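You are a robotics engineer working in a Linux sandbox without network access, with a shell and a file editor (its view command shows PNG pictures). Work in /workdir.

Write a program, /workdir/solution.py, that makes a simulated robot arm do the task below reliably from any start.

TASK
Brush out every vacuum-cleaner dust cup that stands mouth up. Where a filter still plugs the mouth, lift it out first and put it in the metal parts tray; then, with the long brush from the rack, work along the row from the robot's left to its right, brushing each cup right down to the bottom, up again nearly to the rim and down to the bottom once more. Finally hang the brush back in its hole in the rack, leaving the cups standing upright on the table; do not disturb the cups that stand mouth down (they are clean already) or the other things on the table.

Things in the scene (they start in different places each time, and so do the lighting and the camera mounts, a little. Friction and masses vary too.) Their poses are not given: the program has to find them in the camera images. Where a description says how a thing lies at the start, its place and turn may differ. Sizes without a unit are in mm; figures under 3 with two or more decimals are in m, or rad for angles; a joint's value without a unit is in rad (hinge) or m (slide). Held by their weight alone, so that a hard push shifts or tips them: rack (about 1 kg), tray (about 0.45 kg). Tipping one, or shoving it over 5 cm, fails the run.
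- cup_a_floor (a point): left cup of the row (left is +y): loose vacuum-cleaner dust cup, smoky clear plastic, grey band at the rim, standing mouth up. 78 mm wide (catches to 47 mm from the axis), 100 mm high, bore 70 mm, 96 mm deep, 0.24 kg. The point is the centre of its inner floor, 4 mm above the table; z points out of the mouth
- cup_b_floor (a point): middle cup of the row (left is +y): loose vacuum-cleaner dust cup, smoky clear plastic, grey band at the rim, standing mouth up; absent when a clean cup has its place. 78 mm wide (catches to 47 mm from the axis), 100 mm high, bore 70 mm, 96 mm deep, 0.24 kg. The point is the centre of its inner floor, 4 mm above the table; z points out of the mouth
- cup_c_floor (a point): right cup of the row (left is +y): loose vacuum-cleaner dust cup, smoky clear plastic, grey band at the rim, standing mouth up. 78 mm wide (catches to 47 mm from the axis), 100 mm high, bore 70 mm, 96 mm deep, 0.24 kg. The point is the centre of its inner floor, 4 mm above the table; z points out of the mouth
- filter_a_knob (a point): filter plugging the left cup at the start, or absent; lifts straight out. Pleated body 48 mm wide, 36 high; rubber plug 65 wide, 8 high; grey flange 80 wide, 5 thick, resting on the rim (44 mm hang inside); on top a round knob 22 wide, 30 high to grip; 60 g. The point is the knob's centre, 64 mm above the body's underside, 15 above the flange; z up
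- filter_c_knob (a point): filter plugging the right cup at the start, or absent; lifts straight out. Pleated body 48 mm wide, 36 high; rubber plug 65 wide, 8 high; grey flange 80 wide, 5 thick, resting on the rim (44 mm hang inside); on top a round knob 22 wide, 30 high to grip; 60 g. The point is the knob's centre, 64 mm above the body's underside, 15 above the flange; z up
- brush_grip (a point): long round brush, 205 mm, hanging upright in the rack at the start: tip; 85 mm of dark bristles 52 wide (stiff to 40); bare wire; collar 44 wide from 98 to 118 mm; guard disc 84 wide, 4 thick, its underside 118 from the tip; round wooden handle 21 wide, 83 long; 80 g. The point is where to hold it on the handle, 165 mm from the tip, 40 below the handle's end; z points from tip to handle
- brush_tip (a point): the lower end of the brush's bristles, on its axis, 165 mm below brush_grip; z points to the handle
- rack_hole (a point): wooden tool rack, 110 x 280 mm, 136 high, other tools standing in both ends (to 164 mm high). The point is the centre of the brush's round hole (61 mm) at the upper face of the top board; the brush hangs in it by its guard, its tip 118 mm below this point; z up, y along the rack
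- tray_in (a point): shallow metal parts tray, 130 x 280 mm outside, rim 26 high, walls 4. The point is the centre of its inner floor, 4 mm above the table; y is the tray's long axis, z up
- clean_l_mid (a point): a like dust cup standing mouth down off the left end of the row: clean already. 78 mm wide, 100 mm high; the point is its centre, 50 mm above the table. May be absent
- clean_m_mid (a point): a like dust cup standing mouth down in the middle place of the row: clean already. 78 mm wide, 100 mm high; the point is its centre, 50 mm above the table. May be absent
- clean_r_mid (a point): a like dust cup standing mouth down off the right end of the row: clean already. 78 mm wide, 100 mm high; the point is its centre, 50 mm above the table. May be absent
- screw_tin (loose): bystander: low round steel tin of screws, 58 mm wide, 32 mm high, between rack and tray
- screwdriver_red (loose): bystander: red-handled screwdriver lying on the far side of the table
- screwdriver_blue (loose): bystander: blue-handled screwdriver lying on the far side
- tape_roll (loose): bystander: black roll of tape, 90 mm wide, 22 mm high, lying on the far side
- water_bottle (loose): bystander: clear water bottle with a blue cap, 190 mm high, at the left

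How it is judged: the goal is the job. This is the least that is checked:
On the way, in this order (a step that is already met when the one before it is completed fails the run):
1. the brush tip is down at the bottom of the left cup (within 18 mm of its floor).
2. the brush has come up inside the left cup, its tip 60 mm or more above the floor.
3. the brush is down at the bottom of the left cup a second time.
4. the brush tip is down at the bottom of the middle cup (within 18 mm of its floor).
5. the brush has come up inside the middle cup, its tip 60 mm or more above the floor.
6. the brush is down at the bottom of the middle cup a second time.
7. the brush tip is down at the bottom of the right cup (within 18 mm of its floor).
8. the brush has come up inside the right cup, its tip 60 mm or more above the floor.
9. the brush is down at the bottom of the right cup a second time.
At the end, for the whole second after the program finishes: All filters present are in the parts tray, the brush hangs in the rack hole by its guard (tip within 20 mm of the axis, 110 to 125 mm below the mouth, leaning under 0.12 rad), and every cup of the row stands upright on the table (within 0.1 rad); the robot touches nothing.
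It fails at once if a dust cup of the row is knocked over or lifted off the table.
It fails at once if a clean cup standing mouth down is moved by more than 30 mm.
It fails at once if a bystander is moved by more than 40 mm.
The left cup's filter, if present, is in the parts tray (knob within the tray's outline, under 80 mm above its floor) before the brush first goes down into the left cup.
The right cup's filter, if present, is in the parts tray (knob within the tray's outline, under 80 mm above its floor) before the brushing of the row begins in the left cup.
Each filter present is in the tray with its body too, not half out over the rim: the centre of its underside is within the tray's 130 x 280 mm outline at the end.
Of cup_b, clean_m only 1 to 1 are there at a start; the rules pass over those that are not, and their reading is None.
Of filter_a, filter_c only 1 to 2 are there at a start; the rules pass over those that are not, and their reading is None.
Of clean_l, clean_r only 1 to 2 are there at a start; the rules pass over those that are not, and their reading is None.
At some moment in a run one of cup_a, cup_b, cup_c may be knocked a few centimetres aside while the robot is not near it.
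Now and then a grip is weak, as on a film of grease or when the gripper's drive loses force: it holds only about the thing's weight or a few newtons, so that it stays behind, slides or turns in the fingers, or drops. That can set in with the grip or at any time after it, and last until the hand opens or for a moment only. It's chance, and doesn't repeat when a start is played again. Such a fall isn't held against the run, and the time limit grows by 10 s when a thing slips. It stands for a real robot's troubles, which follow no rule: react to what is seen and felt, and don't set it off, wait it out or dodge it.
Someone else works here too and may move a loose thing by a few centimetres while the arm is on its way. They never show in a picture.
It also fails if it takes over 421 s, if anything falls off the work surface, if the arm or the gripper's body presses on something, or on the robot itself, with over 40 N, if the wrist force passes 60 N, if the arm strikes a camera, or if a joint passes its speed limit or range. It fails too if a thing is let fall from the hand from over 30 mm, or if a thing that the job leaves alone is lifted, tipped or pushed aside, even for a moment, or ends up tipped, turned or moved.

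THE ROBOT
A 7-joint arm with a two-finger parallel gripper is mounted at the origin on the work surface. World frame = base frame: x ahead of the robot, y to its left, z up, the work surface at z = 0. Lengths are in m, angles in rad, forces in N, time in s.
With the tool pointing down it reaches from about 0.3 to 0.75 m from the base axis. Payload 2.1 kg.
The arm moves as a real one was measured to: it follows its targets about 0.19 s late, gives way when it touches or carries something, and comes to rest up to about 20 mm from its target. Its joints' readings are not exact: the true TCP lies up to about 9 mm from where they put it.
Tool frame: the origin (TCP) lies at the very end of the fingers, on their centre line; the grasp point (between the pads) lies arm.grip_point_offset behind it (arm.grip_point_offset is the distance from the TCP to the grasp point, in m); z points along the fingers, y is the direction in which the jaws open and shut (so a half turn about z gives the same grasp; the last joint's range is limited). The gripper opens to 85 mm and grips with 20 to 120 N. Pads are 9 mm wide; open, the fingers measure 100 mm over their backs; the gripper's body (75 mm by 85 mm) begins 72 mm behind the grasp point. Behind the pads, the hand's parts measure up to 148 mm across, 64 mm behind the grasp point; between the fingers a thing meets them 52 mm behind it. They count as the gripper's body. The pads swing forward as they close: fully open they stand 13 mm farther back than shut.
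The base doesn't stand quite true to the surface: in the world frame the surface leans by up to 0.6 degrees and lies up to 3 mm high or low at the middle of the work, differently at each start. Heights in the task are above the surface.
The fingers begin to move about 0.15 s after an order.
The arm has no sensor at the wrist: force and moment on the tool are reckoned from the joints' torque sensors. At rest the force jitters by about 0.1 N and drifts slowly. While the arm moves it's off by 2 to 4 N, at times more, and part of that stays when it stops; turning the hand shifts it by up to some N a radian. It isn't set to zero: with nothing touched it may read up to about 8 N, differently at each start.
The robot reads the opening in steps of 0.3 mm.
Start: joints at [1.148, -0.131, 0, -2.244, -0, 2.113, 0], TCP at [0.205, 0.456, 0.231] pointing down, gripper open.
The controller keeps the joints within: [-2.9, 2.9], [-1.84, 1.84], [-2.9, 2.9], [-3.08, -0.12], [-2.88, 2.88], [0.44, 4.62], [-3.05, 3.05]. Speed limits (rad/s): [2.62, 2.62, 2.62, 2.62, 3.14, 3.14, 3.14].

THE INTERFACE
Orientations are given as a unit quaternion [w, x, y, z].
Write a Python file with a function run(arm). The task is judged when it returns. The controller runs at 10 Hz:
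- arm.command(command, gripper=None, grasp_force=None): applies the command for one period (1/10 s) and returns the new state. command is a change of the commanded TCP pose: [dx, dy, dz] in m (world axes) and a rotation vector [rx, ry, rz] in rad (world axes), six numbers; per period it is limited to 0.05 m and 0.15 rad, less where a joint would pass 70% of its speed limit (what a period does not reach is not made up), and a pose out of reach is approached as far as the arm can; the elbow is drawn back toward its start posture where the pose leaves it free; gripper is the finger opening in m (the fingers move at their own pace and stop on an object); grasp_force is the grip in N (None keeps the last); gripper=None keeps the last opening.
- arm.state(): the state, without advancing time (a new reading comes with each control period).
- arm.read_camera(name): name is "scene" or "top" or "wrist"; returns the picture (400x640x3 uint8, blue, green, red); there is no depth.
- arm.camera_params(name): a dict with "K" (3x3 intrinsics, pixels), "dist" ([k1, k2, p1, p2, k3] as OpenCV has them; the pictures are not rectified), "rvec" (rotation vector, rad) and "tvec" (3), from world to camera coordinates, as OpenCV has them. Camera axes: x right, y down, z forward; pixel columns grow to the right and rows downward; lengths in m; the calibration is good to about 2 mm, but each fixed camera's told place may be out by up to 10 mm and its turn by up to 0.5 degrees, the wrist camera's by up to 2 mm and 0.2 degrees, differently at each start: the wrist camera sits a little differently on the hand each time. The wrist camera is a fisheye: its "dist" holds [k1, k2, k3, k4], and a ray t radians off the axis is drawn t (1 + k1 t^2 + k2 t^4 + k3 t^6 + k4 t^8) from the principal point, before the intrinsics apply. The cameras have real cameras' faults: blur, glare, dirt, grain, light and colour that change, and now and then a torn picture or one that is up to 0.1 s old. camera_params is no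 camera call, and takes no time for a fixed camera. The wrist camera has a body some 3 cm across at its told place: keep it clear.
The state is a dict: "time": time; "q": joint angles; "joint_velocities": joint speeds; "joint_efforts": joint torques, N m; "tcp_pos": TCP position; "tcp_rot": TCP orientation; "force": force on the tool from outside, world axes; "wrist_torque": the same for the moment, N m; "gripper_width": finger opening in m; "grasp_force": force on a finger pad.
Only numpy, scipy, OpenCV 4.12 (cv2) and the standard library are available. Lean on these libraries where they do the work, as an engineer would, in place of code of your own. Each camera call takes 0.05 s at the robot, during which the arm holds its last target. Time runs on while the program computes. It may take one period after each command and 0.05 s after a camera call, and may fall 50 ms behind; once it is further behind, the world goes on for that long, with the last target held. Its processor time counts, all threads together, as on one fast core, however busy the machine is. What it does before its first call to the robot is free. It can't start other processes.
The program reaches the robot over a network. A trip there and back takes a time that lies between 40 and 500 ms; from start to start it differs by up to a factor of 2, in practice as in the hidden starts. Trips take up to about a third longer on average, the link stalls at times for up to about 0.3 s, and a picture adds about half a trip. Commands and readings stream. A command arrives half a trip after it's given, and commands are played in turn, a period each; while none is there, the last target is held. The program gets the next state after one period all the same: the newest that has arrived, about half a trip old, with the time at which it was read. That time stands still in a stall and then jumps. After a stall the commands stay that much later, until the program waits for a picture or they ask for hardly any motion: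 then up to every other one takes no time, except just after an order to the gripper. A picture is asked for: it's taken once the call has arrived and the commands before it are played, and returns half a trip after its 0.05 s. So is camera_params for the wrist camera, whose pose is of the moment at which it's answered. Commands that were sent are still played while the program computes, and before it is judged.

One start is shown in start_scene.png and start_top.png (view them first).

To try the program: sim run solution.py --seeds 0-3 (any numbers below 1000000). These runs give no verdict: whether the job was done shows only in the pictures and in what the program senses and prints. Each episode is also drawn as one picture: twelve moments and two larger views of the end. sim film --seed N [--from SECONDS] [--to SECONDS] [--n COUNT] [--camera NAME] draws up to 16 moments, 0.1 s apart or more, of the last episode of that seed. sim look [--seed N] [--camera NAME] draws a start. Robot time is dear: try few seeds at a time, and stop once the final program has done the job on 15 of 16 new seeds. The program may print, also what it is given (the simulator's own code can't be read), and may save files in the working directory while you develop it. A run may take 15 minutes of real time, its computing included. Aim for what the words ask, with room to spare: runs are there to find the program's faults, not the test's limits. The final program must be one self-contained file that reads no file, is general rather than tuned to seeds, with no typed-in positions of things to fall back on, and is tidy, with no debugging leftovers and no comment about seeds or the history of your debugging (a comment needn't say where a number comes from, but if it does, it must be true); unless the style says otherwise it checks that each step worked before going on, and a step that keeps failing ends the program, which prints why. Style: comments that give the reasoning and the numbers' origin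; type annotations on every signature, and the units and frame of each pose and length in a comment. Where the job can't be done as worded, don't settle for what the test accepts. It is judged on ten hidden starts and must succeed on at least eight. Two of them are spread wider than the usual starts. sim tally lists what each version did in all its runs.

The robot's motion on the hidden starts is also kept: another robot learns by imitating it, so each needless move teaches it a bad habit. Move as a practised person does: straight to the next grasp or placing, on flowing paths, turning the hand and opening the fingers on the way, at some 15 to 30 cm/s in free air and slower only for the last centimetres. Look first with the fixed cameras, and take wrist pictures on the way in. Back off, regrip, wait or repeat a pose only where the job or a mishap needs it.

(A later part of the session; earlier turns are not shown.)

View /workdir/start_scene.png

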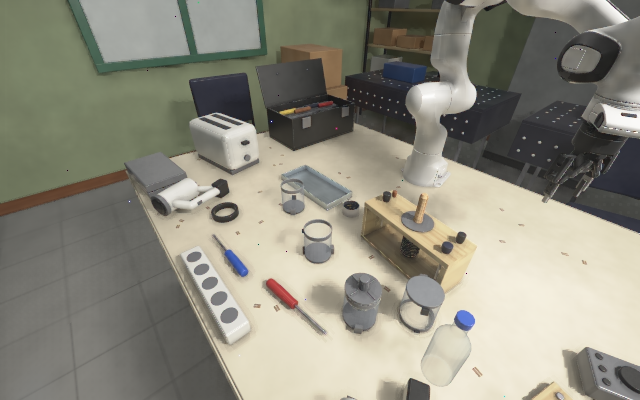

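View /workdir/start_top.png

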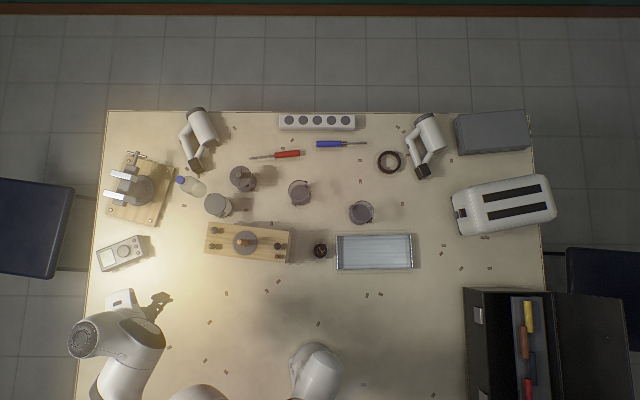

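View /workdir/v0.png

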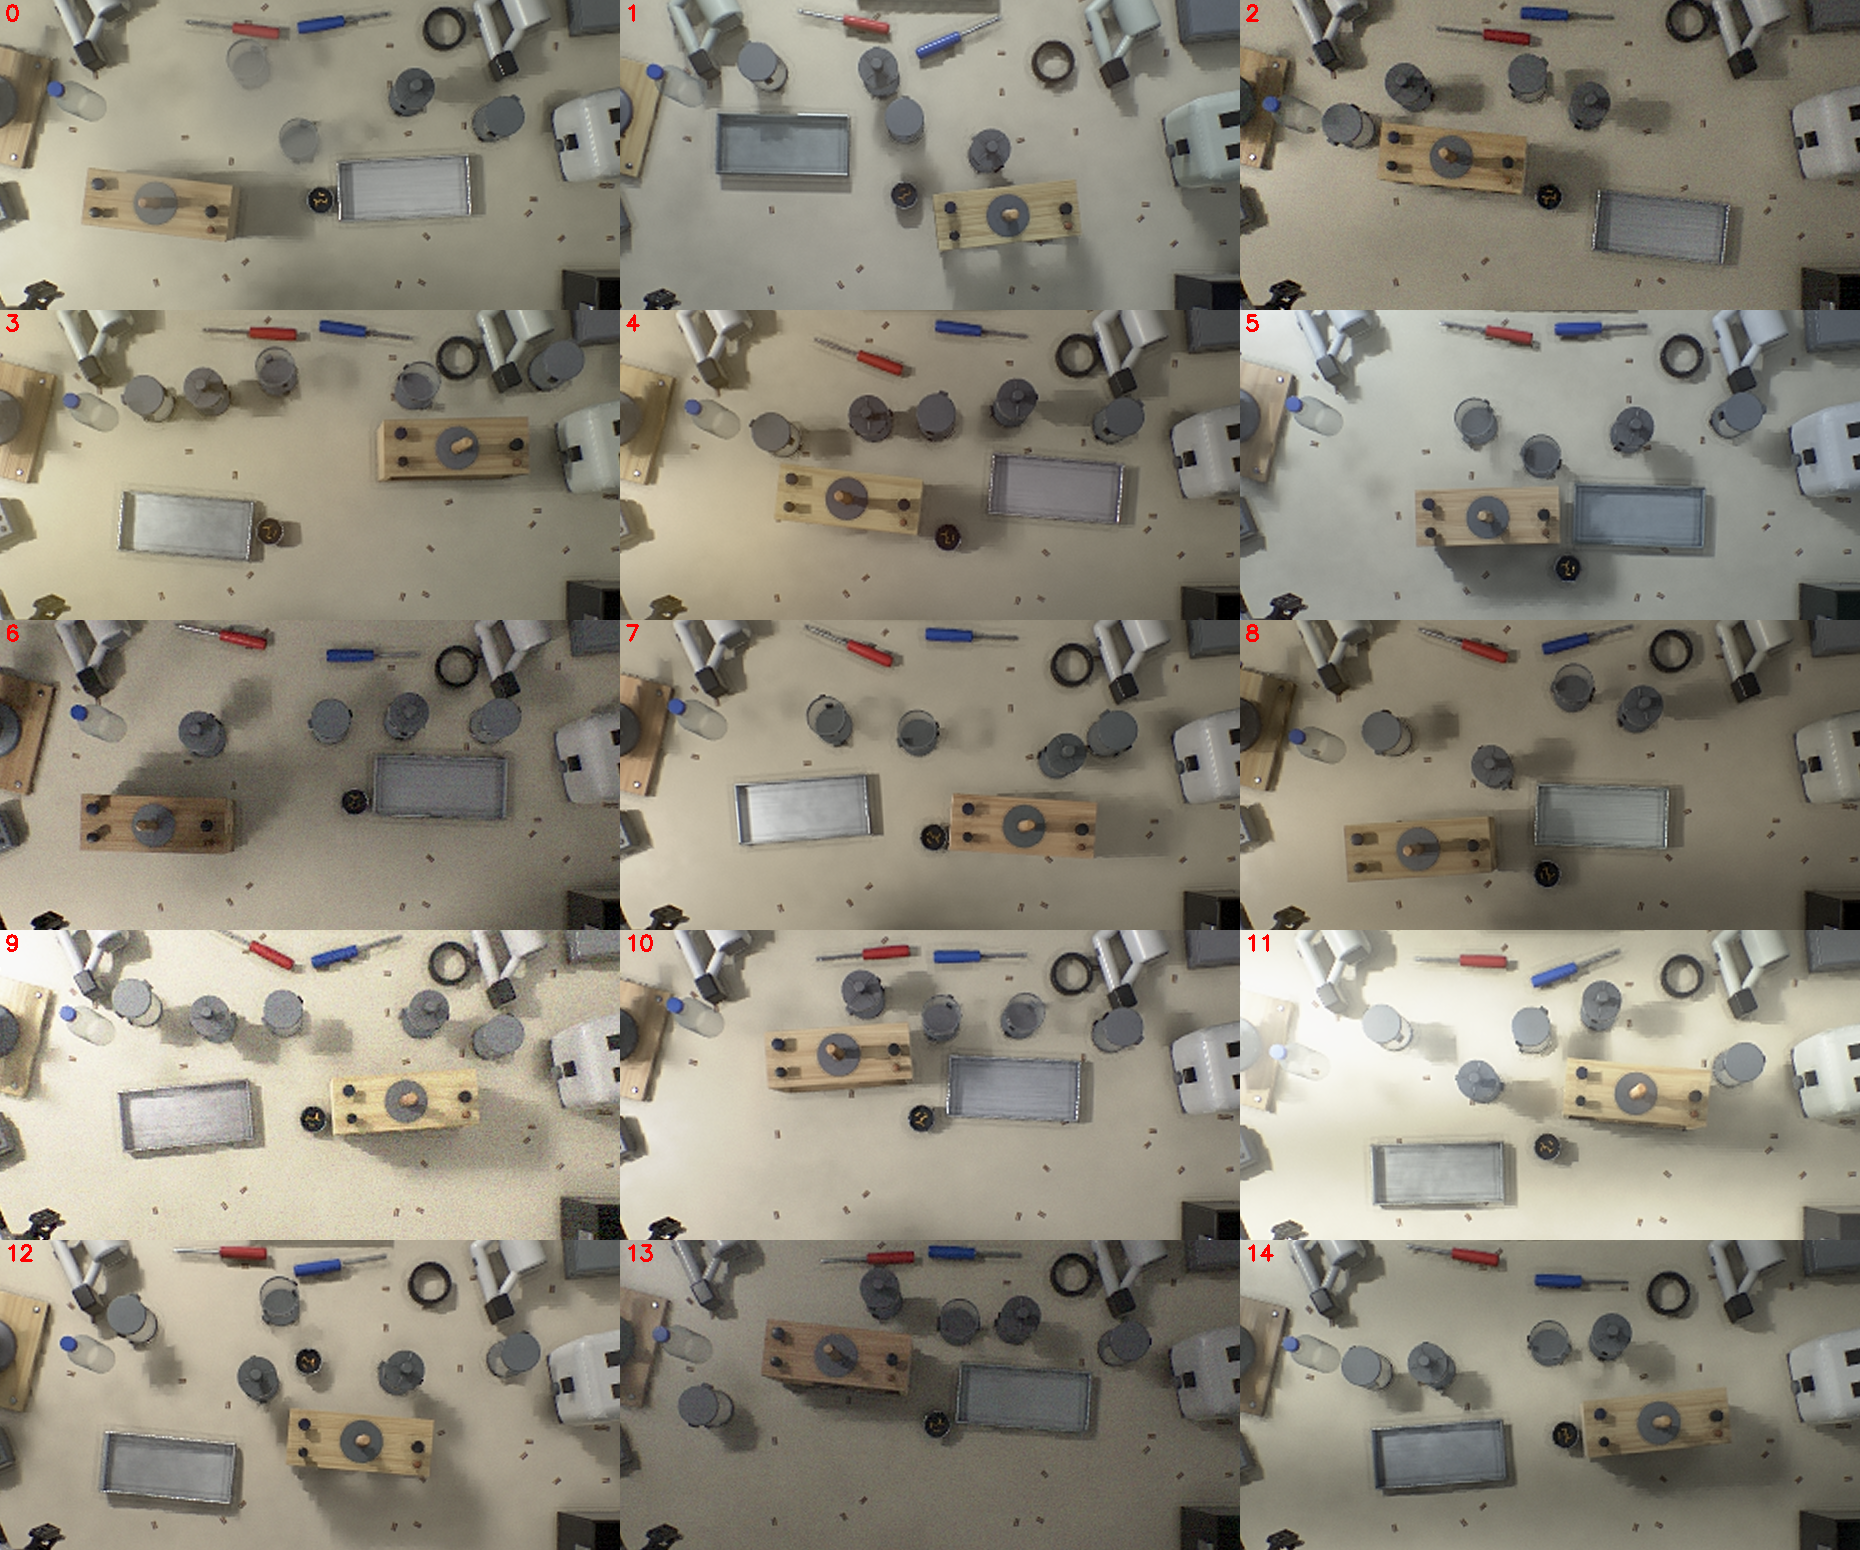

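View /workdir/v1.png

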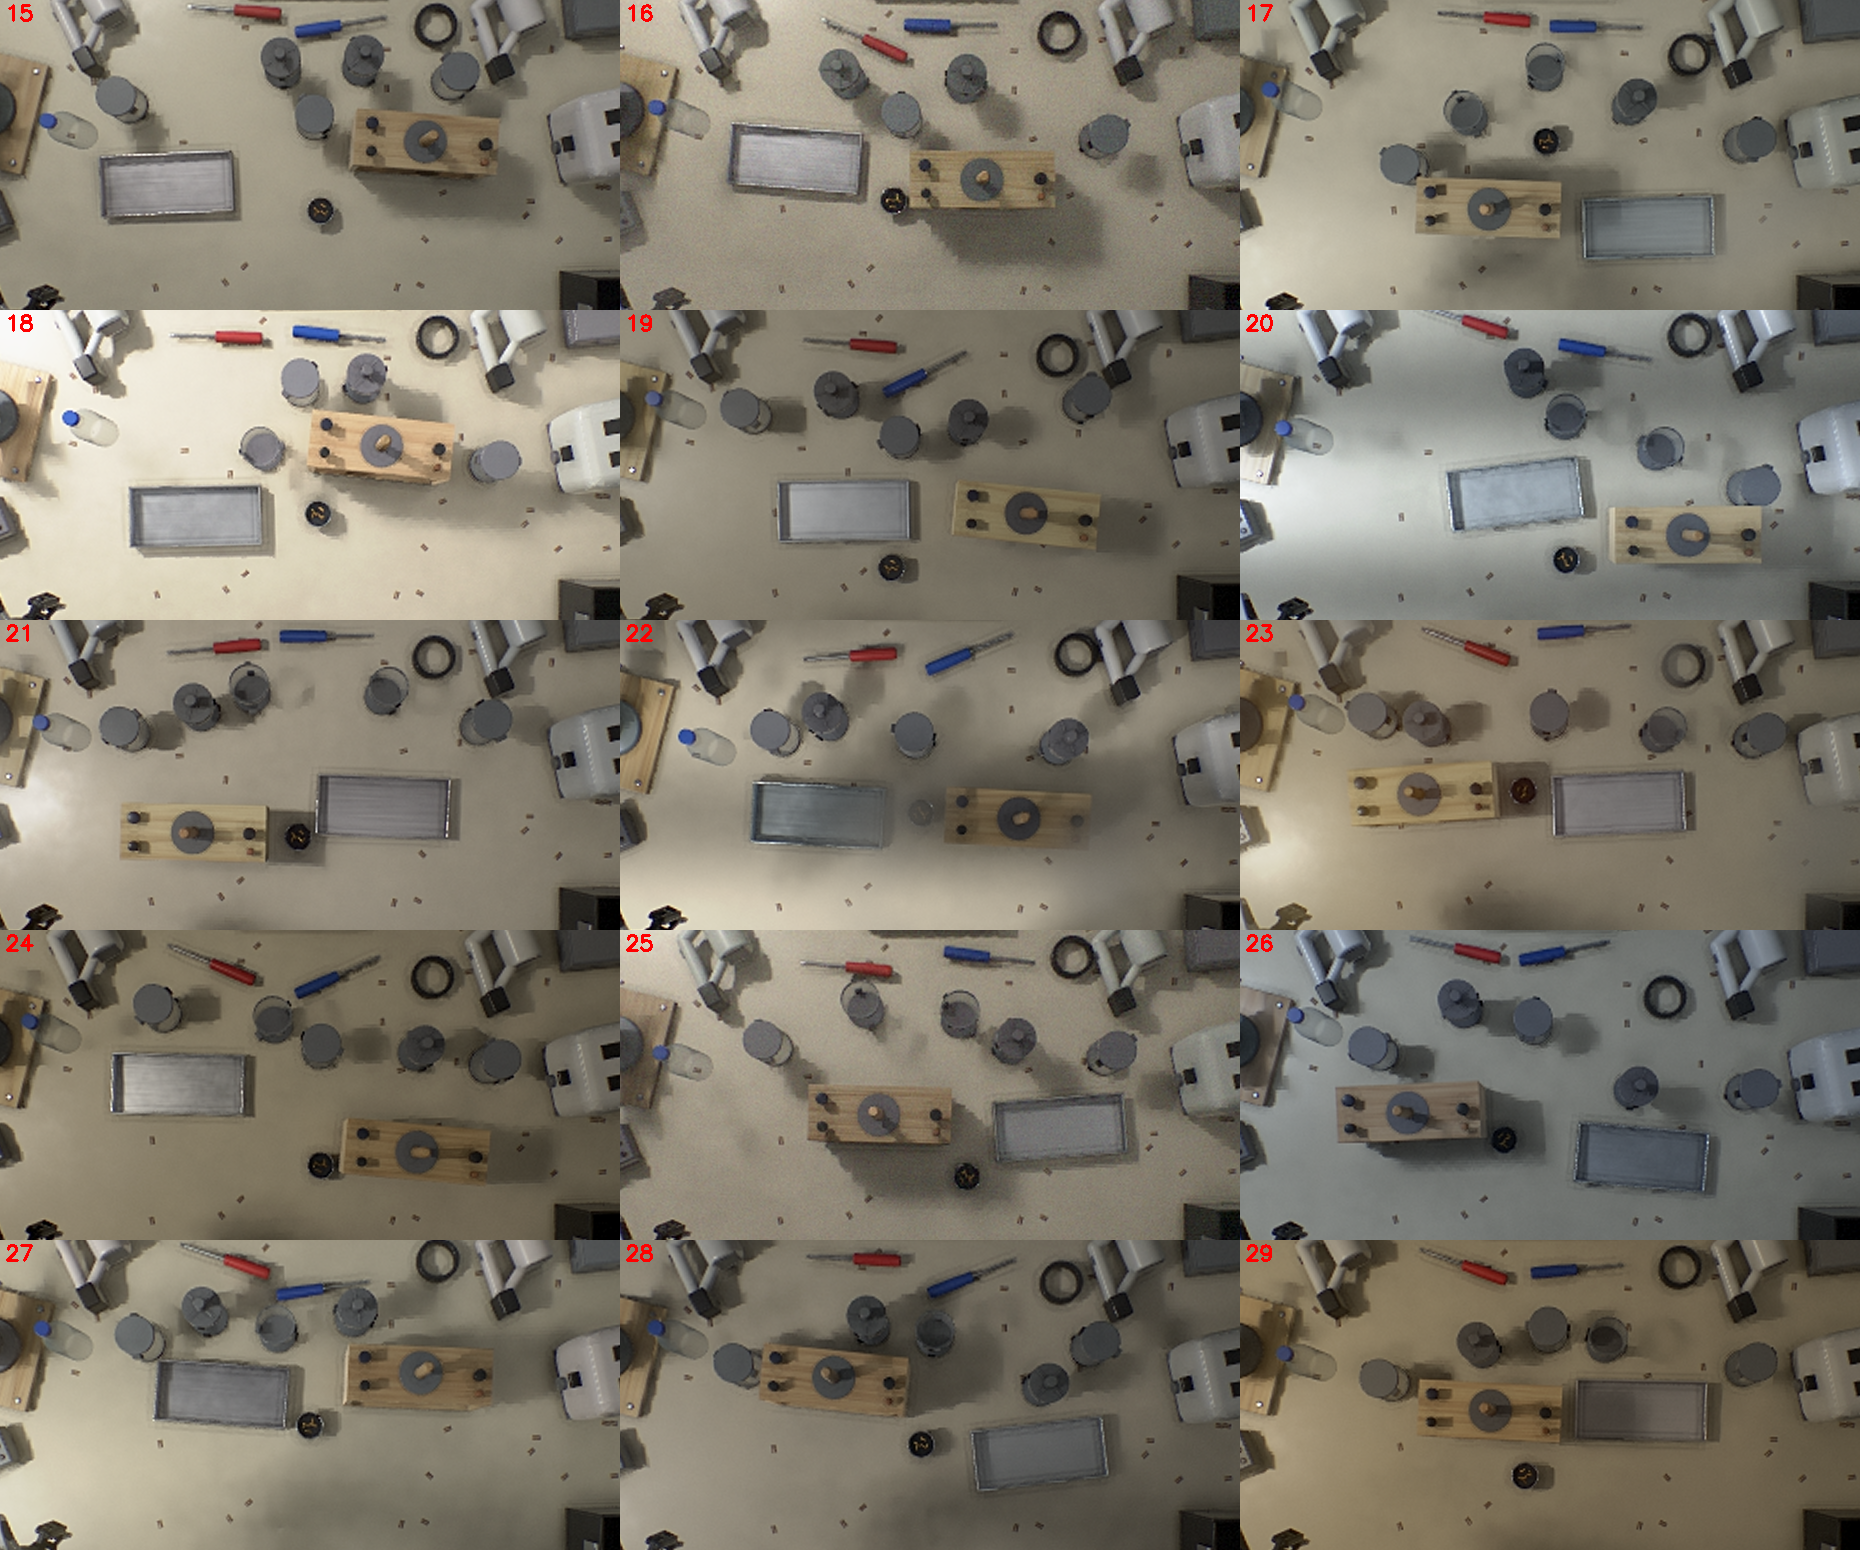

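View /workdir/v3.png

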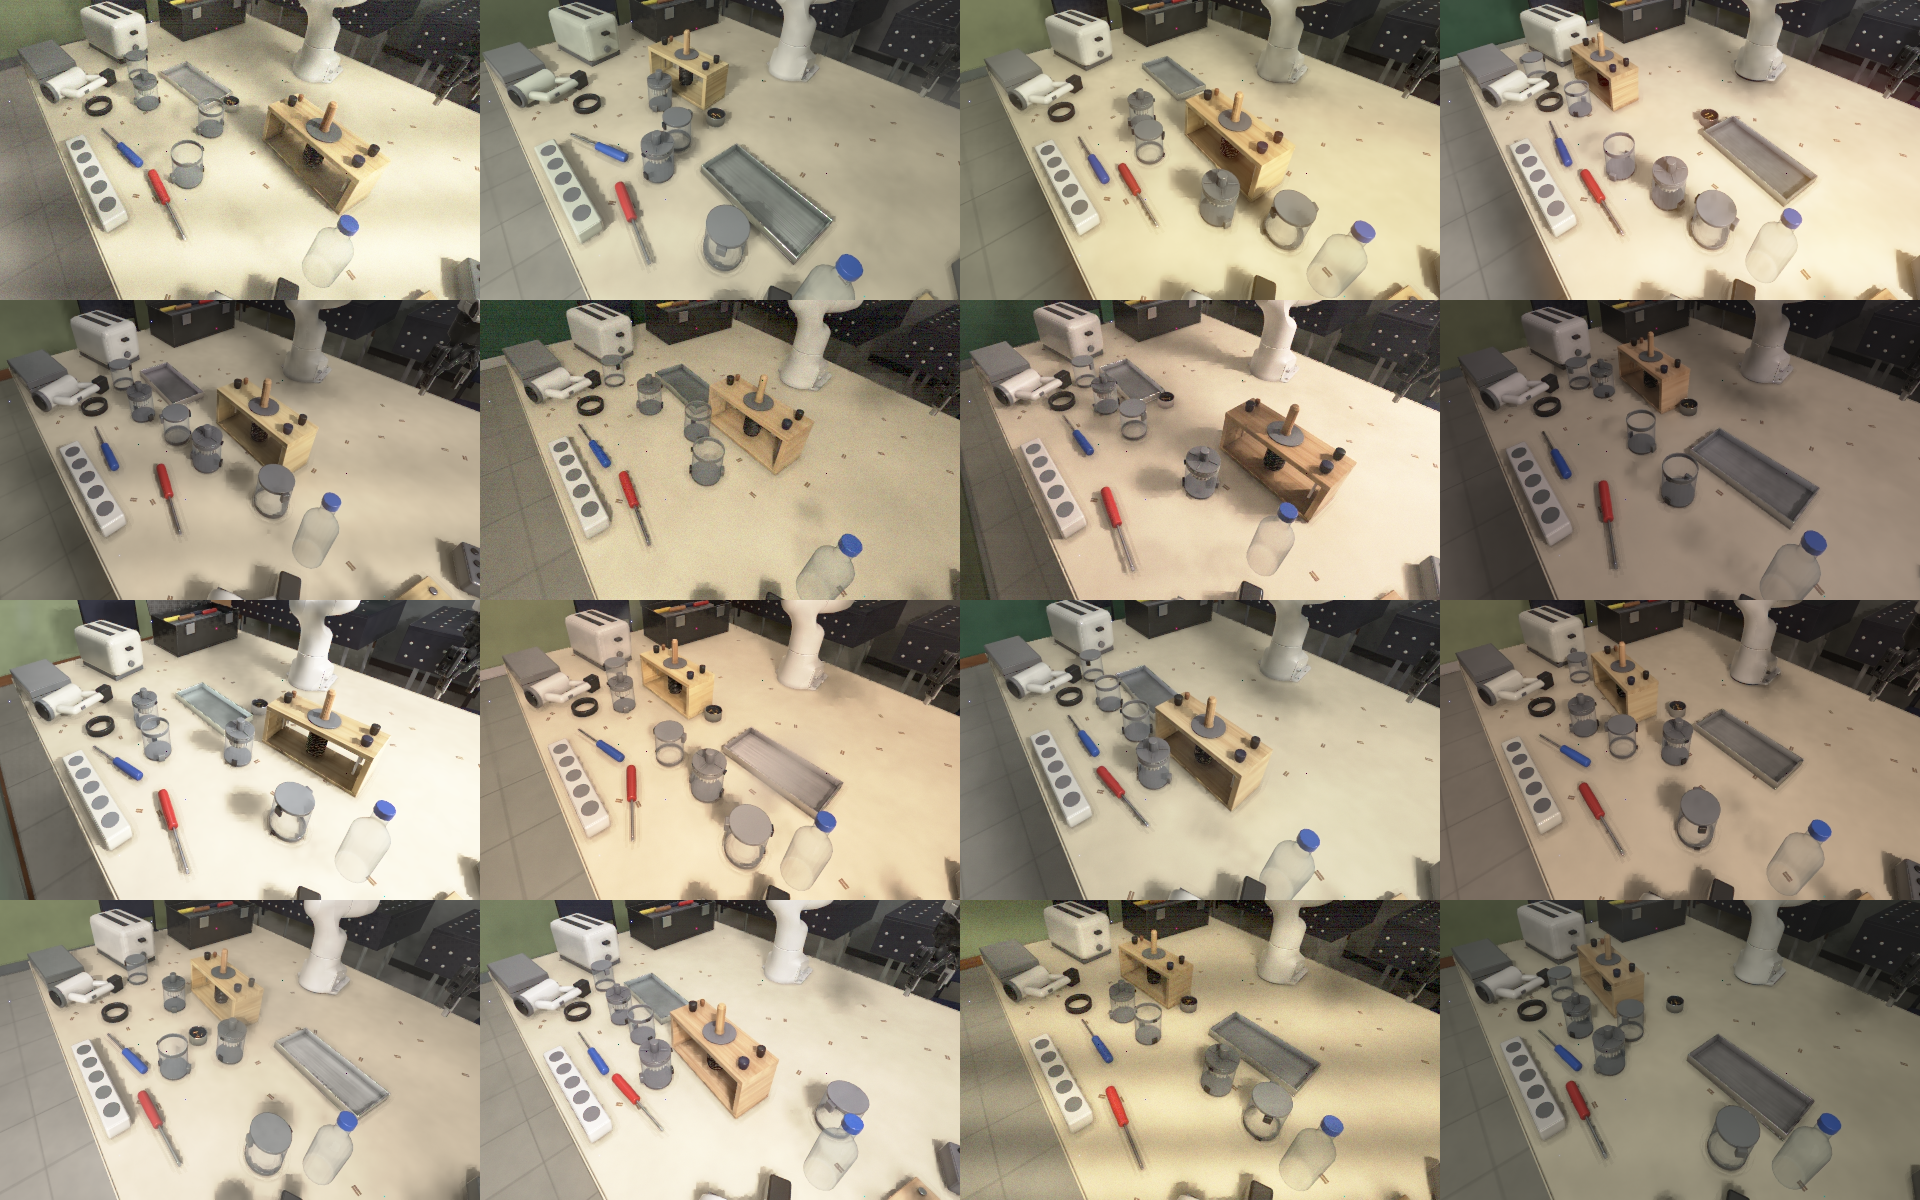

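```bash
cd /workdir; cat > probe1.py <<'E'
import numpy as np, cv2, pickle, time, os
from scipy.spatial.transform import Rotation as R
np.set_printoptions(precision=4,suppress=True)
def down(yaw): return R.from_euler('z',yaw)*R.from_euler('x',np.pi)
def run(arm):
    s=arm.state(); log=[]; pics=[]
    c=dict(p=np.array([0.205,0.456,0.231]),r=R.from_quat(s['tcp_rot'],scalar_first=True))
    c['r']=down(1.148)
    def step(p,r,**k):
        s=arm.command(np.r_[p-c['p'],(r*c['r'].inv()).as_rotvec()],**k); c['p'],c['r']=p,r
        log.append((p,r.as_quat(),s)); return s
    def go(p,yaw,v=0.2,hold=10,**k):
        p=np.array(p);p0,r0=c['p'],c['r'];w=(down(yaw)*r0.inv()).as_rotvec()
        n=int(max(np.linalg.norm(p-p0)/v,np.linalg.norm(w)/0.7,0.5)*15)
        for i in range(1,n+1):
            u=i/n;u=u*u*(3-2*u); step(p0+u*(p-p0),R.from_rotvec(u*w)*r0,**k)
        for i in range(hold): s=step(c['p'],c['r'],**k)
        print(p,yaw,'err',s['tcp_pos']-p,(R.from_quat(s['tcp_rot'],scalar_first=True)*c['r'].inv()).as_rotvec(),s['force'])
    def pic():
        s0=arm.state();i=arm.read_camera('wrist');s=arm.state();pics.append((i,arm.camera_params('wrist'),s0,s));print(s0['time'],s['time'])
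    Y=np.pi/2
    go([0.41,0.33,0.30],Y);pic()
    go([0.68,0.17,0.25],Y);pic()
    go([0.546,0.07,0.25],Y);pic()
    go([0.644,-0.17,0.25],Y);pic()
    go([0.644,-0.19,0.18],Y);pic()
    go([0.6,-0.3,0.25],Y);pic()
    go([0.447,-0.17,0.2],Y);pic()
    go([0.447,-0.17,0.28],0.0);pic()
    go([0.41,0.3,0.28],0.0);pic()
    for i in range(12): step(c['p'],c['r'],gripper=0.0)
    pic()
    for d in [0.001]*6+[-0.001]*6:
        for i in range(4): s=step(c['p']+[d/4,0,0],c['r'])
        print(s['tcp_pos']-c['p'],s['tcp_pos'])
    pickle.dump((log,pics),open('data/probe1.pkl','wb'))
E
sim run probe1.py --seeds 0; cat > a.py <<'E'
import pickle,numpy as np,cv2
from scipy.spatial.transform import Rotation as R
np.set_printoptions(precision=4,suppress=True,linewidth=200)
log,pics=pickle.load(open('data/probe1.pkl','rb'))
for i,p,s0,s in pics:
    Rm=R.from_rotvec(p['rvec']).as_matrix();c=-Rm.T@p['tvec']
    Rt=R.from_quat(s['tcp_rot'],scalar_first=True).as_matrix()
    print(Rt.T@(c-s['tcp_pos']),R.from_matrix(Rt.T@Rm.T).as_rotvec())
for p,r,s in log[:110]: print(round(s['time'],3),p,s['tcp_pos']-p,(R.from_quat(s['tcp_rot'],scalar_first=True)*R.from_quat(r).inv()).as_rotvec(),s['force'].round(1))
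ims=[p[0] for p in pics];ims=ims[:4]+ims[4:7]+ims[8:]
cv2.imwrite('v.png',np.vstack([np.hstack(ims[j:j+3]) for j in range(0,9,3)]))
E
python3 a.py
```

View /workdir/v.png

```text
seed 0: ran (41.18 s)
  peaks (forces smoothed over 0.04 s; joint_speed as a share of its limit): {'wrist_N': 1.06, 'joint_speed': 0.32}
  printed:
    [0.41 0.33 0.3 ] 1.5707963267948966 err [-0.0026  0.0033 -0.0064] [ 0.0163 -0.006  -0.02  ] [-0.7863  3.3134 -5.6567]
    2.6583 3.1417
    [0.68 0.17 0.25] 1.5707963267948966 err [-0.0009  0.002  -0.0063] [-0.0007 -0.0109 -0.016 ] [-0.4848  3.6999 -3.7742]
    6.75 7.175
    [0.546 0.07  0.25 ] 1.5707963267948966 err [ 0.0019  0.0052 -0.0058] [ 0.0088  0.0244 -0.0232] [ 0.081   1.76   -3.5352]
    9.65 10.0917
    [ 0.644 -0.17   0.25 ] 1.5707963267948966 err [-0.001   0.0008 -0.0064] [-0.0135 -0.0067 -0.0154] [ 0.6975  1.45   -3.3137]
    13.225 13.7083
    [ 0.644 -0.19   0.18 ] 1.5707963267948966 err [-0.0008  0.0027 -0.0071] [ 0.0039  0.0185 -0.0206] [-0.6685  1.0024 -4.2448]
    15.6333 16.0833
    [ 0.6  -0.3   0.25] 1.5707963267948966 err [ 0.0045  0.0012 -0.0095] [ 0.0013 -0.0094 -0.0219] [-0.117   2.5403 -4.3722]
    18.3083 18.75
    [ 0.447 -0.17   0.2  ] 1.5707963267948966 err [ 0.0016  0.0005 -0.006 ] [0.0283 0.0176 0.0127] [-0.6179  3.3103 -3.0174]
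    21.4917 21.8583
    [ 0.447 -0.17   0.28 ] 0.0 err [ 0.0057 -0.     -0.0107] [ 0.006  -0.0111  0.0208] [ 4.2137 -1.2293 -3.1431]
    26.4583 27.2167
    [0.41 0.3  0.28] 0.0 err [-0.0038 -0.0009 -0.0052] [0.0131 0.0054 0.0157] [ 4.6277 -0.8137 -3.5103]
    31.9667 32.5917
    34.0167 34.3917
    [-0.0053 -0.0005 -0.0052] [0.4057 0.2995 0.2748]
    [-0.0055 -0.0006 -0.0052] [0.4065 0.2994 0.2748]
    [-0.0055 -0.0006 -0.0053] [0.4075 0.2994 0.2747]
    [-0.0055 -0.0005 -0.0052] [0.4085 0.2995 0.2748]
    [-0.0055 -0.0005 -0.0053] [0.4095 0.2995 0.2747]
    [-0.0055 -0.0004 -0.0053] [0.4105 0.2996 0.2747]
    [-0.0035 -0.0003 -0.0053] [0.4115 0.2997 0.2747]
    [-0.0027  0.0001 -0.0053] [0.4113 0.3001 0.2747]
    [-0.0021  0.0006 -0.0053] [0.4109 0.3006 0.2747]
    [-0.0014  0.0011 -0.0053] [0.4106 0.3011 0.2747]
    [-0.0008  0.0015 -0.0053] [0.4102 0.3015 0.2747]
    [-0.0001  0.002  -0.0052] [0.4099 0.302  0.2748]
seed 0 drawn, picture: /workdir/pics/film_42_0.png
1 run
[-0.078  -0.0229 -0.1716] [-0.2195  0.2193 -1.5595]
[-0.0781 -0.0229 -0.1716] [-0.2205  0.2208 -1.5594]
[-0.078  -0.023  -0.1716] [-0.2197  0.2197 -1.5594]
[-0.078  -0.023  -0.1716] [-0.2202  0.2199 -1.5594]
[-0.078  -0.023  -0.1716] [-0.2201  0.2199 -1.5594]
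[-0.0782 -0.0231 -0.1716] [-0.2199  0.2198 -1.5593]
[-0.078  -0.023  -0.1716] [-0.2197  0.2196 -1.5594]
[-0.078  -0.023  -0.1716] [-0.2196  0.2196 -1.5594]
[-0.078  -0.0231 -0.1716] [-0.2194  0.2196 -1.5595]
[-0.078  -0.0231 -0.1716] [-0.2194  0.2196 -1.5594]
0.0 [0.2068 0.4549 0.2316] [-0.0018  0.0008 -0.0028] [-0.0044  0.002  -0.0038] [ 2.3  2.  -3.3]
0.067 [0.212  0.4517 0.2334] [-0.007   0.004  -0.0045] [-0.0044  0.0019 -0.0145] [ 2.4  2.1 -3.3]
0.183 [0.2202 0.4467 0.2361] [-0.0152  0.009  -0.0072] [-0.0044  0.0019 -0.0314] [ 2.3  2.1 -3.2]
0.267 [0.2309 0.4401 0.2397] [-0.0259  0.0156 -0.0108] [-0.0044  0.0018 -0.0534] [ 2.2  1.8 -3.3]
0.358 [0.2437 0.4322 0.244 ] [-0.0385  0.0234 -0.0152] [-0.0044  0.0018 -0.08  ] [ 2.   1.8 -3.3]
0.458 [0.2581 0.4233 0.2489] [-0.0514  0.0315 -0.02  ] [-0.0043  0.0022 -0.1106] [-0.1  0.9 -4.1]
0.583 [0.2739 0.4137 0.2542] [-0.0609  0.0383 -0.0253] [-0.0036  0.0038 -0.1313] [-0.3  3.7 -5.8]
0.667 [0.2905 0.4035 0.2598] [-0.0704  0.0451 -0.0307] [-0.0027  0.0052 -0.1516] [ 0.3  2.6 -4.2]
0.792 [0.3075 0.393  0.2655] [-0.0721  0.0486 -0.0343] [ 0.0027  0.0061 -0.1592] [ 0.6  4.3 -3.8]
0.883 [0.3245 0.3825 0.2712] [-0.0753  0.0523 -0.0366] [ 0.0076  0.0063 -0.1701] [-0.3  2.  -4. ]
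0.958 [0.3411 0.3723 0.2768] [-0.0799  0.0557 -0.0384] [ 0.0096  0.0062 -0.1824] [ 1.2  3.5 -5.4]
1.092 [0.3569 0.3627 0.2821] [-0.0732  0.0518 -0.0357] [ 0.0122  0.0055 -0.1723] [ 0.3  2.2 -4.2]
1.183 [0.3713 0.3538 0.287 ] [-0.072   0.0509 -0.0348] [ 0.0136  0.005  -0.1713] [ 0.7  4.2 -4.2]
1.283 [0.3841 0.3459 0.2913] [-0.0677  0.0479 -0.0329] [ 0.0149  0.0045 -0.1634] [-0.7  3.  -3. ]
1.367 [0.3948 0.3393 0.2949] [-0.0647  0.0454 -0.0313] [ 0.0163  0.0039 -0.1571] [-0.1  4.3 -5.2]
1.483 [0.403  0.3343 0.2976] [-0.0549  0.0378 -0.0265] [ 0.0191  0.0029 -0.1355] [-0.4  2.2 -5.1]
1.558 [0.4082 0.3311 0.2994] [-0.0495  0.0332 -0.0233] [ 0.0213  0.0021 -0.1229] [-0.9  3.1 -4.4]
1.692 [0.41 0.33 0.3 ] [-0.0346  0.022  -0.0159] [ 0.0247  0.     -0.0894] [-1.5  2.1 -4.3]
1.758 [0.41 0.33 0.3 ] [-0.0271  0.0169 -0.0127] [ 0.0254 -0.0012 -0.0731] [ 0.6  3.6 -6. ]
1.875 [0.41 0.33 0.3 ] [-0.016   0.0098 -0.0087] [ 0.0249 -0.0032 -0.0496] [ 0.4  3.5 -5.2]
1.992 [0.41 0.33 0.3 ] [-0.0082  0.0053 -0.0065] [ 0.0229 -0.0045 -0.0335] [ 1.2  3.5 -4.9]
2.092 [0.41 0.33 0.3 ] [-0.0045  0.0036 -0.006 ] [ 0.0211 -0.0048 -0.0263] [-0.8  3.1 -5.8]
2.158 [0.41 0.33 0.3 ] [-0.0033  0.0032 -0.0061] [ 0.0201 -0.0048 -0.0239] [-0.4  3.8 -6.5]
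2.292 [0.41 0.33 0.3 ] [-0.0026  0.0032 -0.0065] [ 0.0186 -0.0044 -0.0217] [-2.2  4.2 -5.5]
2.375 [0.41 0.33 0.3 ] [-0.0026  0.0033 -0.0066] [ 0.0179 -0.0046 -0.021 ] [-1.9  3.5 -5.9]
2.492 [0.41 0.33 0.3 ] [-0.0027  0.0034 -0.0066] [ 0.0171 -0.0051 -0.0204] [-1.5  3.2 -6.2]
2.55 [0.41 0.33 0.3 ] [-0.0027  0.0034 -0.0065] [ 0.0169 -0.0054 -0.0202] [-1.3  3.3 -5.9]
2.658 [0.41 0.33 0.3 ] [-0.0026  0.0033 -0.0064] [ 0.0163 -0.006  -0.02  ] [-0.8  3.3 -5.7]
3.542 [0.4115 0.3291 0.2997] [-0.0035  0.0034 -0.0061] [ 0.0136 -0.0082 -0.0195] [ 0.1  3.  -5.3]
3.608 [0.4158 0.3266 0.2989] [-0.0078  0.0059 -0.0053] [ 0.0136 -0.0082 -0.0196] [ 0.   3.  -5.4]
3.742 [0.4226 0.3225 0.2977] [-0.0146  0.01   -0.004 ] [ 0.0137 -0.0083 -0.0196] [-0.   2.9 -5.4]
3.825 [0.4317 0.3172 0.296 ] [-0.0236  0.0153 -0.0023] [ 0.0136 -0.0083 -0.0194] [ 0.   2.8 -5.4]
3.933 [0.4427 0.3106 0.2939] [-0.0339  0.0211 -0.0004] [ 0.0131 -0.0084 -0.0191] [-1.5  3.7 -4.8]
4.05 [0.4555 0.303  0.2916] [-0.044   0.0266  0.0016] [ 0.0124 -0.0085 -0.019 ] [-1.4  4.9 -4.5]
4.125 [0.4698 0.2946 0.2889] [-0.0556  0.0329  0.0038] [ 0.0115 -0.0085 -0.0187] [ 0.1  2.2 -3.9]
4.242 [0.4853 0.2854 0.2861] [-0.0642  0.037   0.0057] [ 0.0095 -0.0086 -0.0181] [ 0.2  1.7 -3.1]
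4.333 [0.5017 0.2757 0.283 ] [-0.073   0.0412  0.0075] [ 0.0071 -0.0086 -0.0176] [-2.4  3.1 -5.4]
4.433 [0.5187 0.2656 0.2799] [-0.0797  0.044   0.0089] [ 0.0038 -0.0086 -0.0169] [-0.1  4.4 -3.8]
4.508 [0.5362 0.2552 0.2766] [-0.088   0.048   0.0105] [ 0.0009 -0.0086 -0.0165] [-1.2  1.7 -3.2]
4.65 [0.5538 0.2448 0.2734] [-0.0857  0.0444  0.0102] [-0.0054 -0.0091 -0.016 ] [-1.1  2.1 -4.9]
4.733 [0.5713 0.2344 0.2701] [-0.0904  0.046   0.0111] [-0.008  -0.0088 -0.016 ] [-0.8  2.7 -4.4]
4.85 [0.5883 0.2243 0.267 ] [-0.0888  0.0441  0.0108] [-0.0093 -0.0079 -0.0163] [-0.6  1.6 -4.6]
4.942 [0.6047 0.2146 0.2639] [-0.0898  0.0444  0.011 ] [-0.0094 -0.0077 -0.0166] [-2.4  3.9 -5.3]
5.042 [0.6202 0.2054 0.2611] [-0.0879  0.0433  0.0107] [-0.009  -0.0082 -0.017 ] [ 1.1  2.4 -2.5]
5.15 [0.6345 0.197  0.2584] [-0.083   0.0408  0.0097] [-0.0082 -0.0102 -0.0173] [-2.9  2.1 -3.1]
5.217 [0.6473 0.1894 0.2561] [-0.0839  0.0418  0.0098] [-0.0076 -0.012  -0.0175] [ 0.1  2.5 -2.3]
5.35 [0.6583 0.1828 0.254 ] [-0.0712  0.0355  0.0072] [-0.0066 -0.017  -0.0179] [-0.8  2.9 -2.4]
5.442 [0.6674 0.1775 0.2523] [-0.0651  0.0322  0.0058] [-0.007  -0.0183 -0.0183] [-0.2  0.4 -3.5]
5.55 [0.6742 0.1734 0.2511] [-0.0554  0.0262  0.0037] [-0.0086 -0.0181 -0.0188] [-0.2  4.5 -3.2]
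5.65 [0.6785 0.1709 0.2503] [-0.0457  0.02    0.0019] [-0.0106 -0.0177 -0.0193] [-1.1  2.  -3.8]
5.725 [0.68 0.17 0.25] [-0.0376  0.0149  0.0003] [-0.0123 -0.0172 -0.0198] [ 2.2  1.9 -2.4]
5.842 [0.68 0.17 0.25] [-0.0246  0.007  -0.0022] [-0.015  -0.0167 -0.0201] [ 1.3  3.1 -4. ]
5.95 [0.68 0.17 0.25] [-0.0149  0.0017 -0.0042] [-0.0168 -0.0159 -0.0201] [ 0.8  1.8 -5. ]
6.05 [0.68 0.17 0.25] [-0.0082 -0.0015 -0.0057] [-0.0178 -0.0153 -0.02  ] [-1.1  3.3 -4.4]
6.125 [0.68 0.17 0.25] [-0.0047 -0.0026 -0.0066] [-0.0175 -0.0148 -0.0201] [-0.1  3.1 -6. ]
6.233 [0.68 0.17 0.25] [-0.0019 -0.0025 -0.0073] [-0.0155 -0.0139 -0.0202] [ 0.6  1.3 -5. ]
6.308 [0.68 0.17 0.25] [-0.0012 -0.0017 -0.0073] [-0.0135 -0.0134 -0.0195] [ 0.1  3.1 -4.8]
6.433 [0.68 0.17 0.25] [-0.001  -0.0001 -0.0068] [-0.0096 -0.0127 -0.0178] [ 0.3  2.5 -3.8]
6.542 [0.68 0.17 0.25] [-0.0009  0.0009 -0.0063] [-0.0064 -0.0122 -0.0168] [-0.3  2.4 -3.6]
6.65 [0.68 0.17 0.25] [-0.0009  0.0016 -0.0062] [-0.0033 -0.0116 -0.0163] [-0.4  2.8 -3.7]
6.75 [0.68 0.17 0.25] [-0.0009  0.002  -0.0063] [-0.0007 -0.0109 -0.016 ] [-0.5  3.7 -3.8]
7.517 [0.6774 0.168  0.25  ] [ 0.0015  0.0059 -0.0066] [ 0.0101 -0.008  -0.0145] [-0.4  3.5 -4.3]
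7.65 [0.6701 0.1626 0.25  ] [ 0.0088  0.0114 -0.0066] [ 0.0101 -0.008  -0.0144] [-0.1  3.7 -4.3]
7.733 [0.6591 0.1544 0.25  ] [ 0.0198  0.0196 -0.0066] [ 0.0101 -0.008  -0.0144] [-0.1  3.9 -4.4]
7.842 [0.6453 0.1441 0.25  ] [ 0.0336  0.0297 -0.0066] [ 0.0096 -0.0081 -0.0142] [ 0.   3.8 -4.1]
7.942 [0.6296 0.1324 0.25  ] [ 0.0496  0.0401 -0.0067] [ 0.0081 -0.0083 -0.0145] [ 0.1  3.4 -4.7]
8.05 [0.613 0.12  0.25 ] [ 0.0647  0.0481 -0.0079] [ 0.0044 -0.0046 -0.0177] [ 2.   4.9 -3.6]
8.142 [0.5964 0.1076 0.25  ] [ 0.075   0.0534 -0.0096] [-0.      0.0056 -0.0223] [ 0.1  4.2 -3.7]
8.242 [0.5807 0.0959 0.25  ] [ 0.0806  0.0548 -0.0101] [-0.0027  0.0135 -0.0254] [-0.4  2.  -3.9]
8.342 [0.5669 0.0856 0.25  ] [ 0.0826  0.0543 -0.0088] [-0.0022  0.0176 -0.0274] [ 0.1  1.7 -3. ]
8.45 [0.5559 0.0774 0.25  ] [ 0.0793  0.0509 -0.0068] [-0.0013  0.0194 -0.028 ] [ 1.   4.1 -3.1]
8.55 [0.5486 0.072  0.25  ] [ 0.0711  0.0449 -0.0057] [-0.0007  0.0215 -0.0279] [-0.6  4.3 -3.5]
8.642 [0.546 0.07  0.25 ] [ 0.0586  0.0361 -0.005 ] [ 0.0002  0.0236 -0.0277] [-0.5  3.6 -2.2]
8.733 [0.546 0.07  0.25 ] [ 0.0437  0.026  -0.0046] [ 0.0014  0.0254 -0.0274] [ 1.7  3.3 -4.5]
8.85 [0.546 0.07  0.25 ] [ 0.0266  0.0151 -0.0042] [ 0.0033  0.0268 -0.0269] [-0.5  2.9 -3.3]
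8.95 [0.546 0.07  0.25 ] [ 0.0151  0.0086 -0.004 ] [ 0.0051  0.0269 -0.0265] [-2.7  0.4 -3.7]
9.033 [0.546 0.07  0.25 ] [ 0.0085  0.0055 -0.0039] [ 0.0066  0.0263 -0.0261] [-1.5  0.3 -4.2]
9.092 [0.546 0.07  0.25 ] [ 0.0055  0.0045 -0.0039] [ 0.0075  0.0257 -0.0259] [-1.7  1.8 -4. ]
9.25 [0.546 0.07  0.25 ] [ 0.0024  0.0043 -0.0046] [ 0.0085  0.0245 -0.0248] [-0.5  2.2 -2.5]
9.333 [0.546 0.07  0.25 ] [ 0.0021  0.0048 -0.0052] [ 0.0086  0.0244 -0.0239] [ 0.3  2.9 -2.4]
9.433 [0.546 0.07  0.25 ] [ 0.0019  0.0051 -0.0057] [ 0.0086  0.0245 -0.0232] [-0.1  2.5 -3.5]
9.533 [0.546 0.07  0.25 ] [ 0.0019  0.0052 -0.0058] [ 0.0087  0.0245 -0.0231] [ 0.7  2.2 -3.9]
9.65 [0.546 0.07  0.25 ] [ 0.0019  0.0052 -0.0058] [ 0.0088  0.0244 -0.0232] [ 0.1  1.8 -3.5]
10.4 [0.5468 0.0681 0.25  ] [ 0.0012  0.007  -0.0058] [ 0.0091  0.0244 -0.0232] [ 0.1  1.3 -3.3]
10.533 [0.549  0.0626 0.25  ] [-0.0011  0.0125 -0.0058] [ 0.0092  0.0244 -0.0233] [ 0.2  1.4 -3.3]
10.633 [0.5526 0.0539 0.25  ] [-0.0046  0.0212 -0.0058] [ 0.0091  0.0244 -0.0233] [ 0.1  1.3 -3.1]
10.708 [0.5572 0.0426 0.25  ] [-0.0092  0.0324 -0.0058] [ 0.0091  0.0243 -0.0234] [-0.1  1.6 -2.9]
10.825 [0.5628 0.0289 0.25  ] [-0.0146  0.0451 -0.0058] [ 0.009   0.024  -0.0236] [-0.7  2.1 -2.1]
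10.933 [0.5691 0.0133 0.25  ] [-0.0203  0.0576 -0.0057] [ 0.0089  0.0233 -0.023 ] [-1.   3.7 -5.4]
11.033 [ 0.5761 -0.0037  0.25  ] [-0.0262  0.0687 -0.0056] [ 0.0091  0.0219 -0.0223] [-0.4  3.6 -4.9]
11.108 [ 0.5835 -0.0218  0.25  ] [-0.0324  0.0802 -0.0055] [ 0.0095  0.0205 -0.0218] [-1.6  2.  -5.3]
11.242 [ 0.5911 -0.0405  0.25  ] [-0.0376  0.0829 -0.0052] [ 0.0102  0.0174 -0.0211] [-2.   2.3 -5. ]
11.342 [ 0.5989 -0.0595  0.25  ] [-0.0418  0.0866 -0.0043] [ 0.01    0.0143 -0.021 ] [-2.4  5.1 -4.7]
11.408 [ 0.6065 -0.0782  0.25  ] [-0.0457  0.0942 -0.0037] [ 0.0093  0.0113 -0.0209] [-0.3  3.4 -5.2]
11.533 [ 0.6139 -0.0963  0.25  ] [-0.0443  0.0895 -0.0032] [ 0.0064  0.0054 -0.0206] [-0.2  4.  -2. ]
11.633 [ 0.6209 -0.1133  0.25  ] [-0.0431  0.0873 -0.0034] [ 0.0026  0.0007 -0.0201] [-1.4  2.2 -3. ]
11.725 [ 0.6272 -0.1289  0.25  ] [-0.0415  0.0848 -0.0039] [-0.0019 -0.0037 -0.0194] [ 0.6  2.9 -4. ]
11.842 [ 0.6328 -0.1426  0.25  ] [-0.0367  0.0752 -0.0046] [-0.0088 -0.0098 -0.0185] [-0.2  1.1 -4.6]
11.933 [ 0.6374 -0.1539  0.25  ] [-0.0339  0.0688 -0.0051] [-0.0137 -0.0119 -0.018 ] [ 1.2  3.6 -3.8]
12.042 [ 0.641  -0.1626  0.25  ] [-0.0297  0.0581 -0.0055] [-0.0161 -0.0117 -0.0179] [-0.9  3.3 -4.4]
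12.125 [ 0.6432 -0.1681  0.25  ] [-0.0264  0.0499 -0.0056] [-0.0168 -0.0111 -0.018 ] [ 0.6  2.4 -4.9]
12.208 [ 0.644 -0.17   0.25 ] [-0.022   0.0392 -0.0056] [-0.0173 -0.0103 -0.0181] [-0.2  2.9 -3.9]
12.333 [ 0.644 -0.17   0.25 ] [-0.0152  0.0229 -0.0058] [-0.018  -0.0091 -0.0183] [-0.5  3.2 -2.1]
12.425 [ 0.644 -0.17   0.25 ] [-0.011  0.013 -0.006] [-0.0188 -0.008  -0.0186] [ 0.4  2.1 -5.4]
12.542 [ 0.644 -0.17   0.25 ] [-0.0068  0.0037 -0.0064] [-0.0202 -0.0066 -0.019 ] [ 0.3  2.5 -3.9]
12.642 [ 0.644 -0.17   0.25 ] [-0.0045 -0.001  -0.0068] [-0.0215 -0.0055 -0.0194] [-0.4  3.1 -4. ]
12.683 [ 0.644 -0.17   0.25 ] [-0.0038 -0.0019 -0.0069] [-0.0218 -0.0051 -0.0195] [-0.4  2.2 -4.5]
12.825 [ 0.644 -0.17   0.25 ] [-0.0022 -0.0017 -0.007 ] [-0.0204 -0.0048 -0.0185] [ 1.3  3.5 -4. ]
12.933 [ 0.644 -0.17   0.25 ] [-0.0016 -0.0004 -0.0067] [-0.0184 -0.0053 -0.0166] [ 0.1  2.  -3.5]
13.042 [ 0.644 -0.17   0.25 ] [-0.0012  0.0004 -0.0065] [-0.0165 -0.0059 -0.0156] [ 1.   1.5 -3.5]
```

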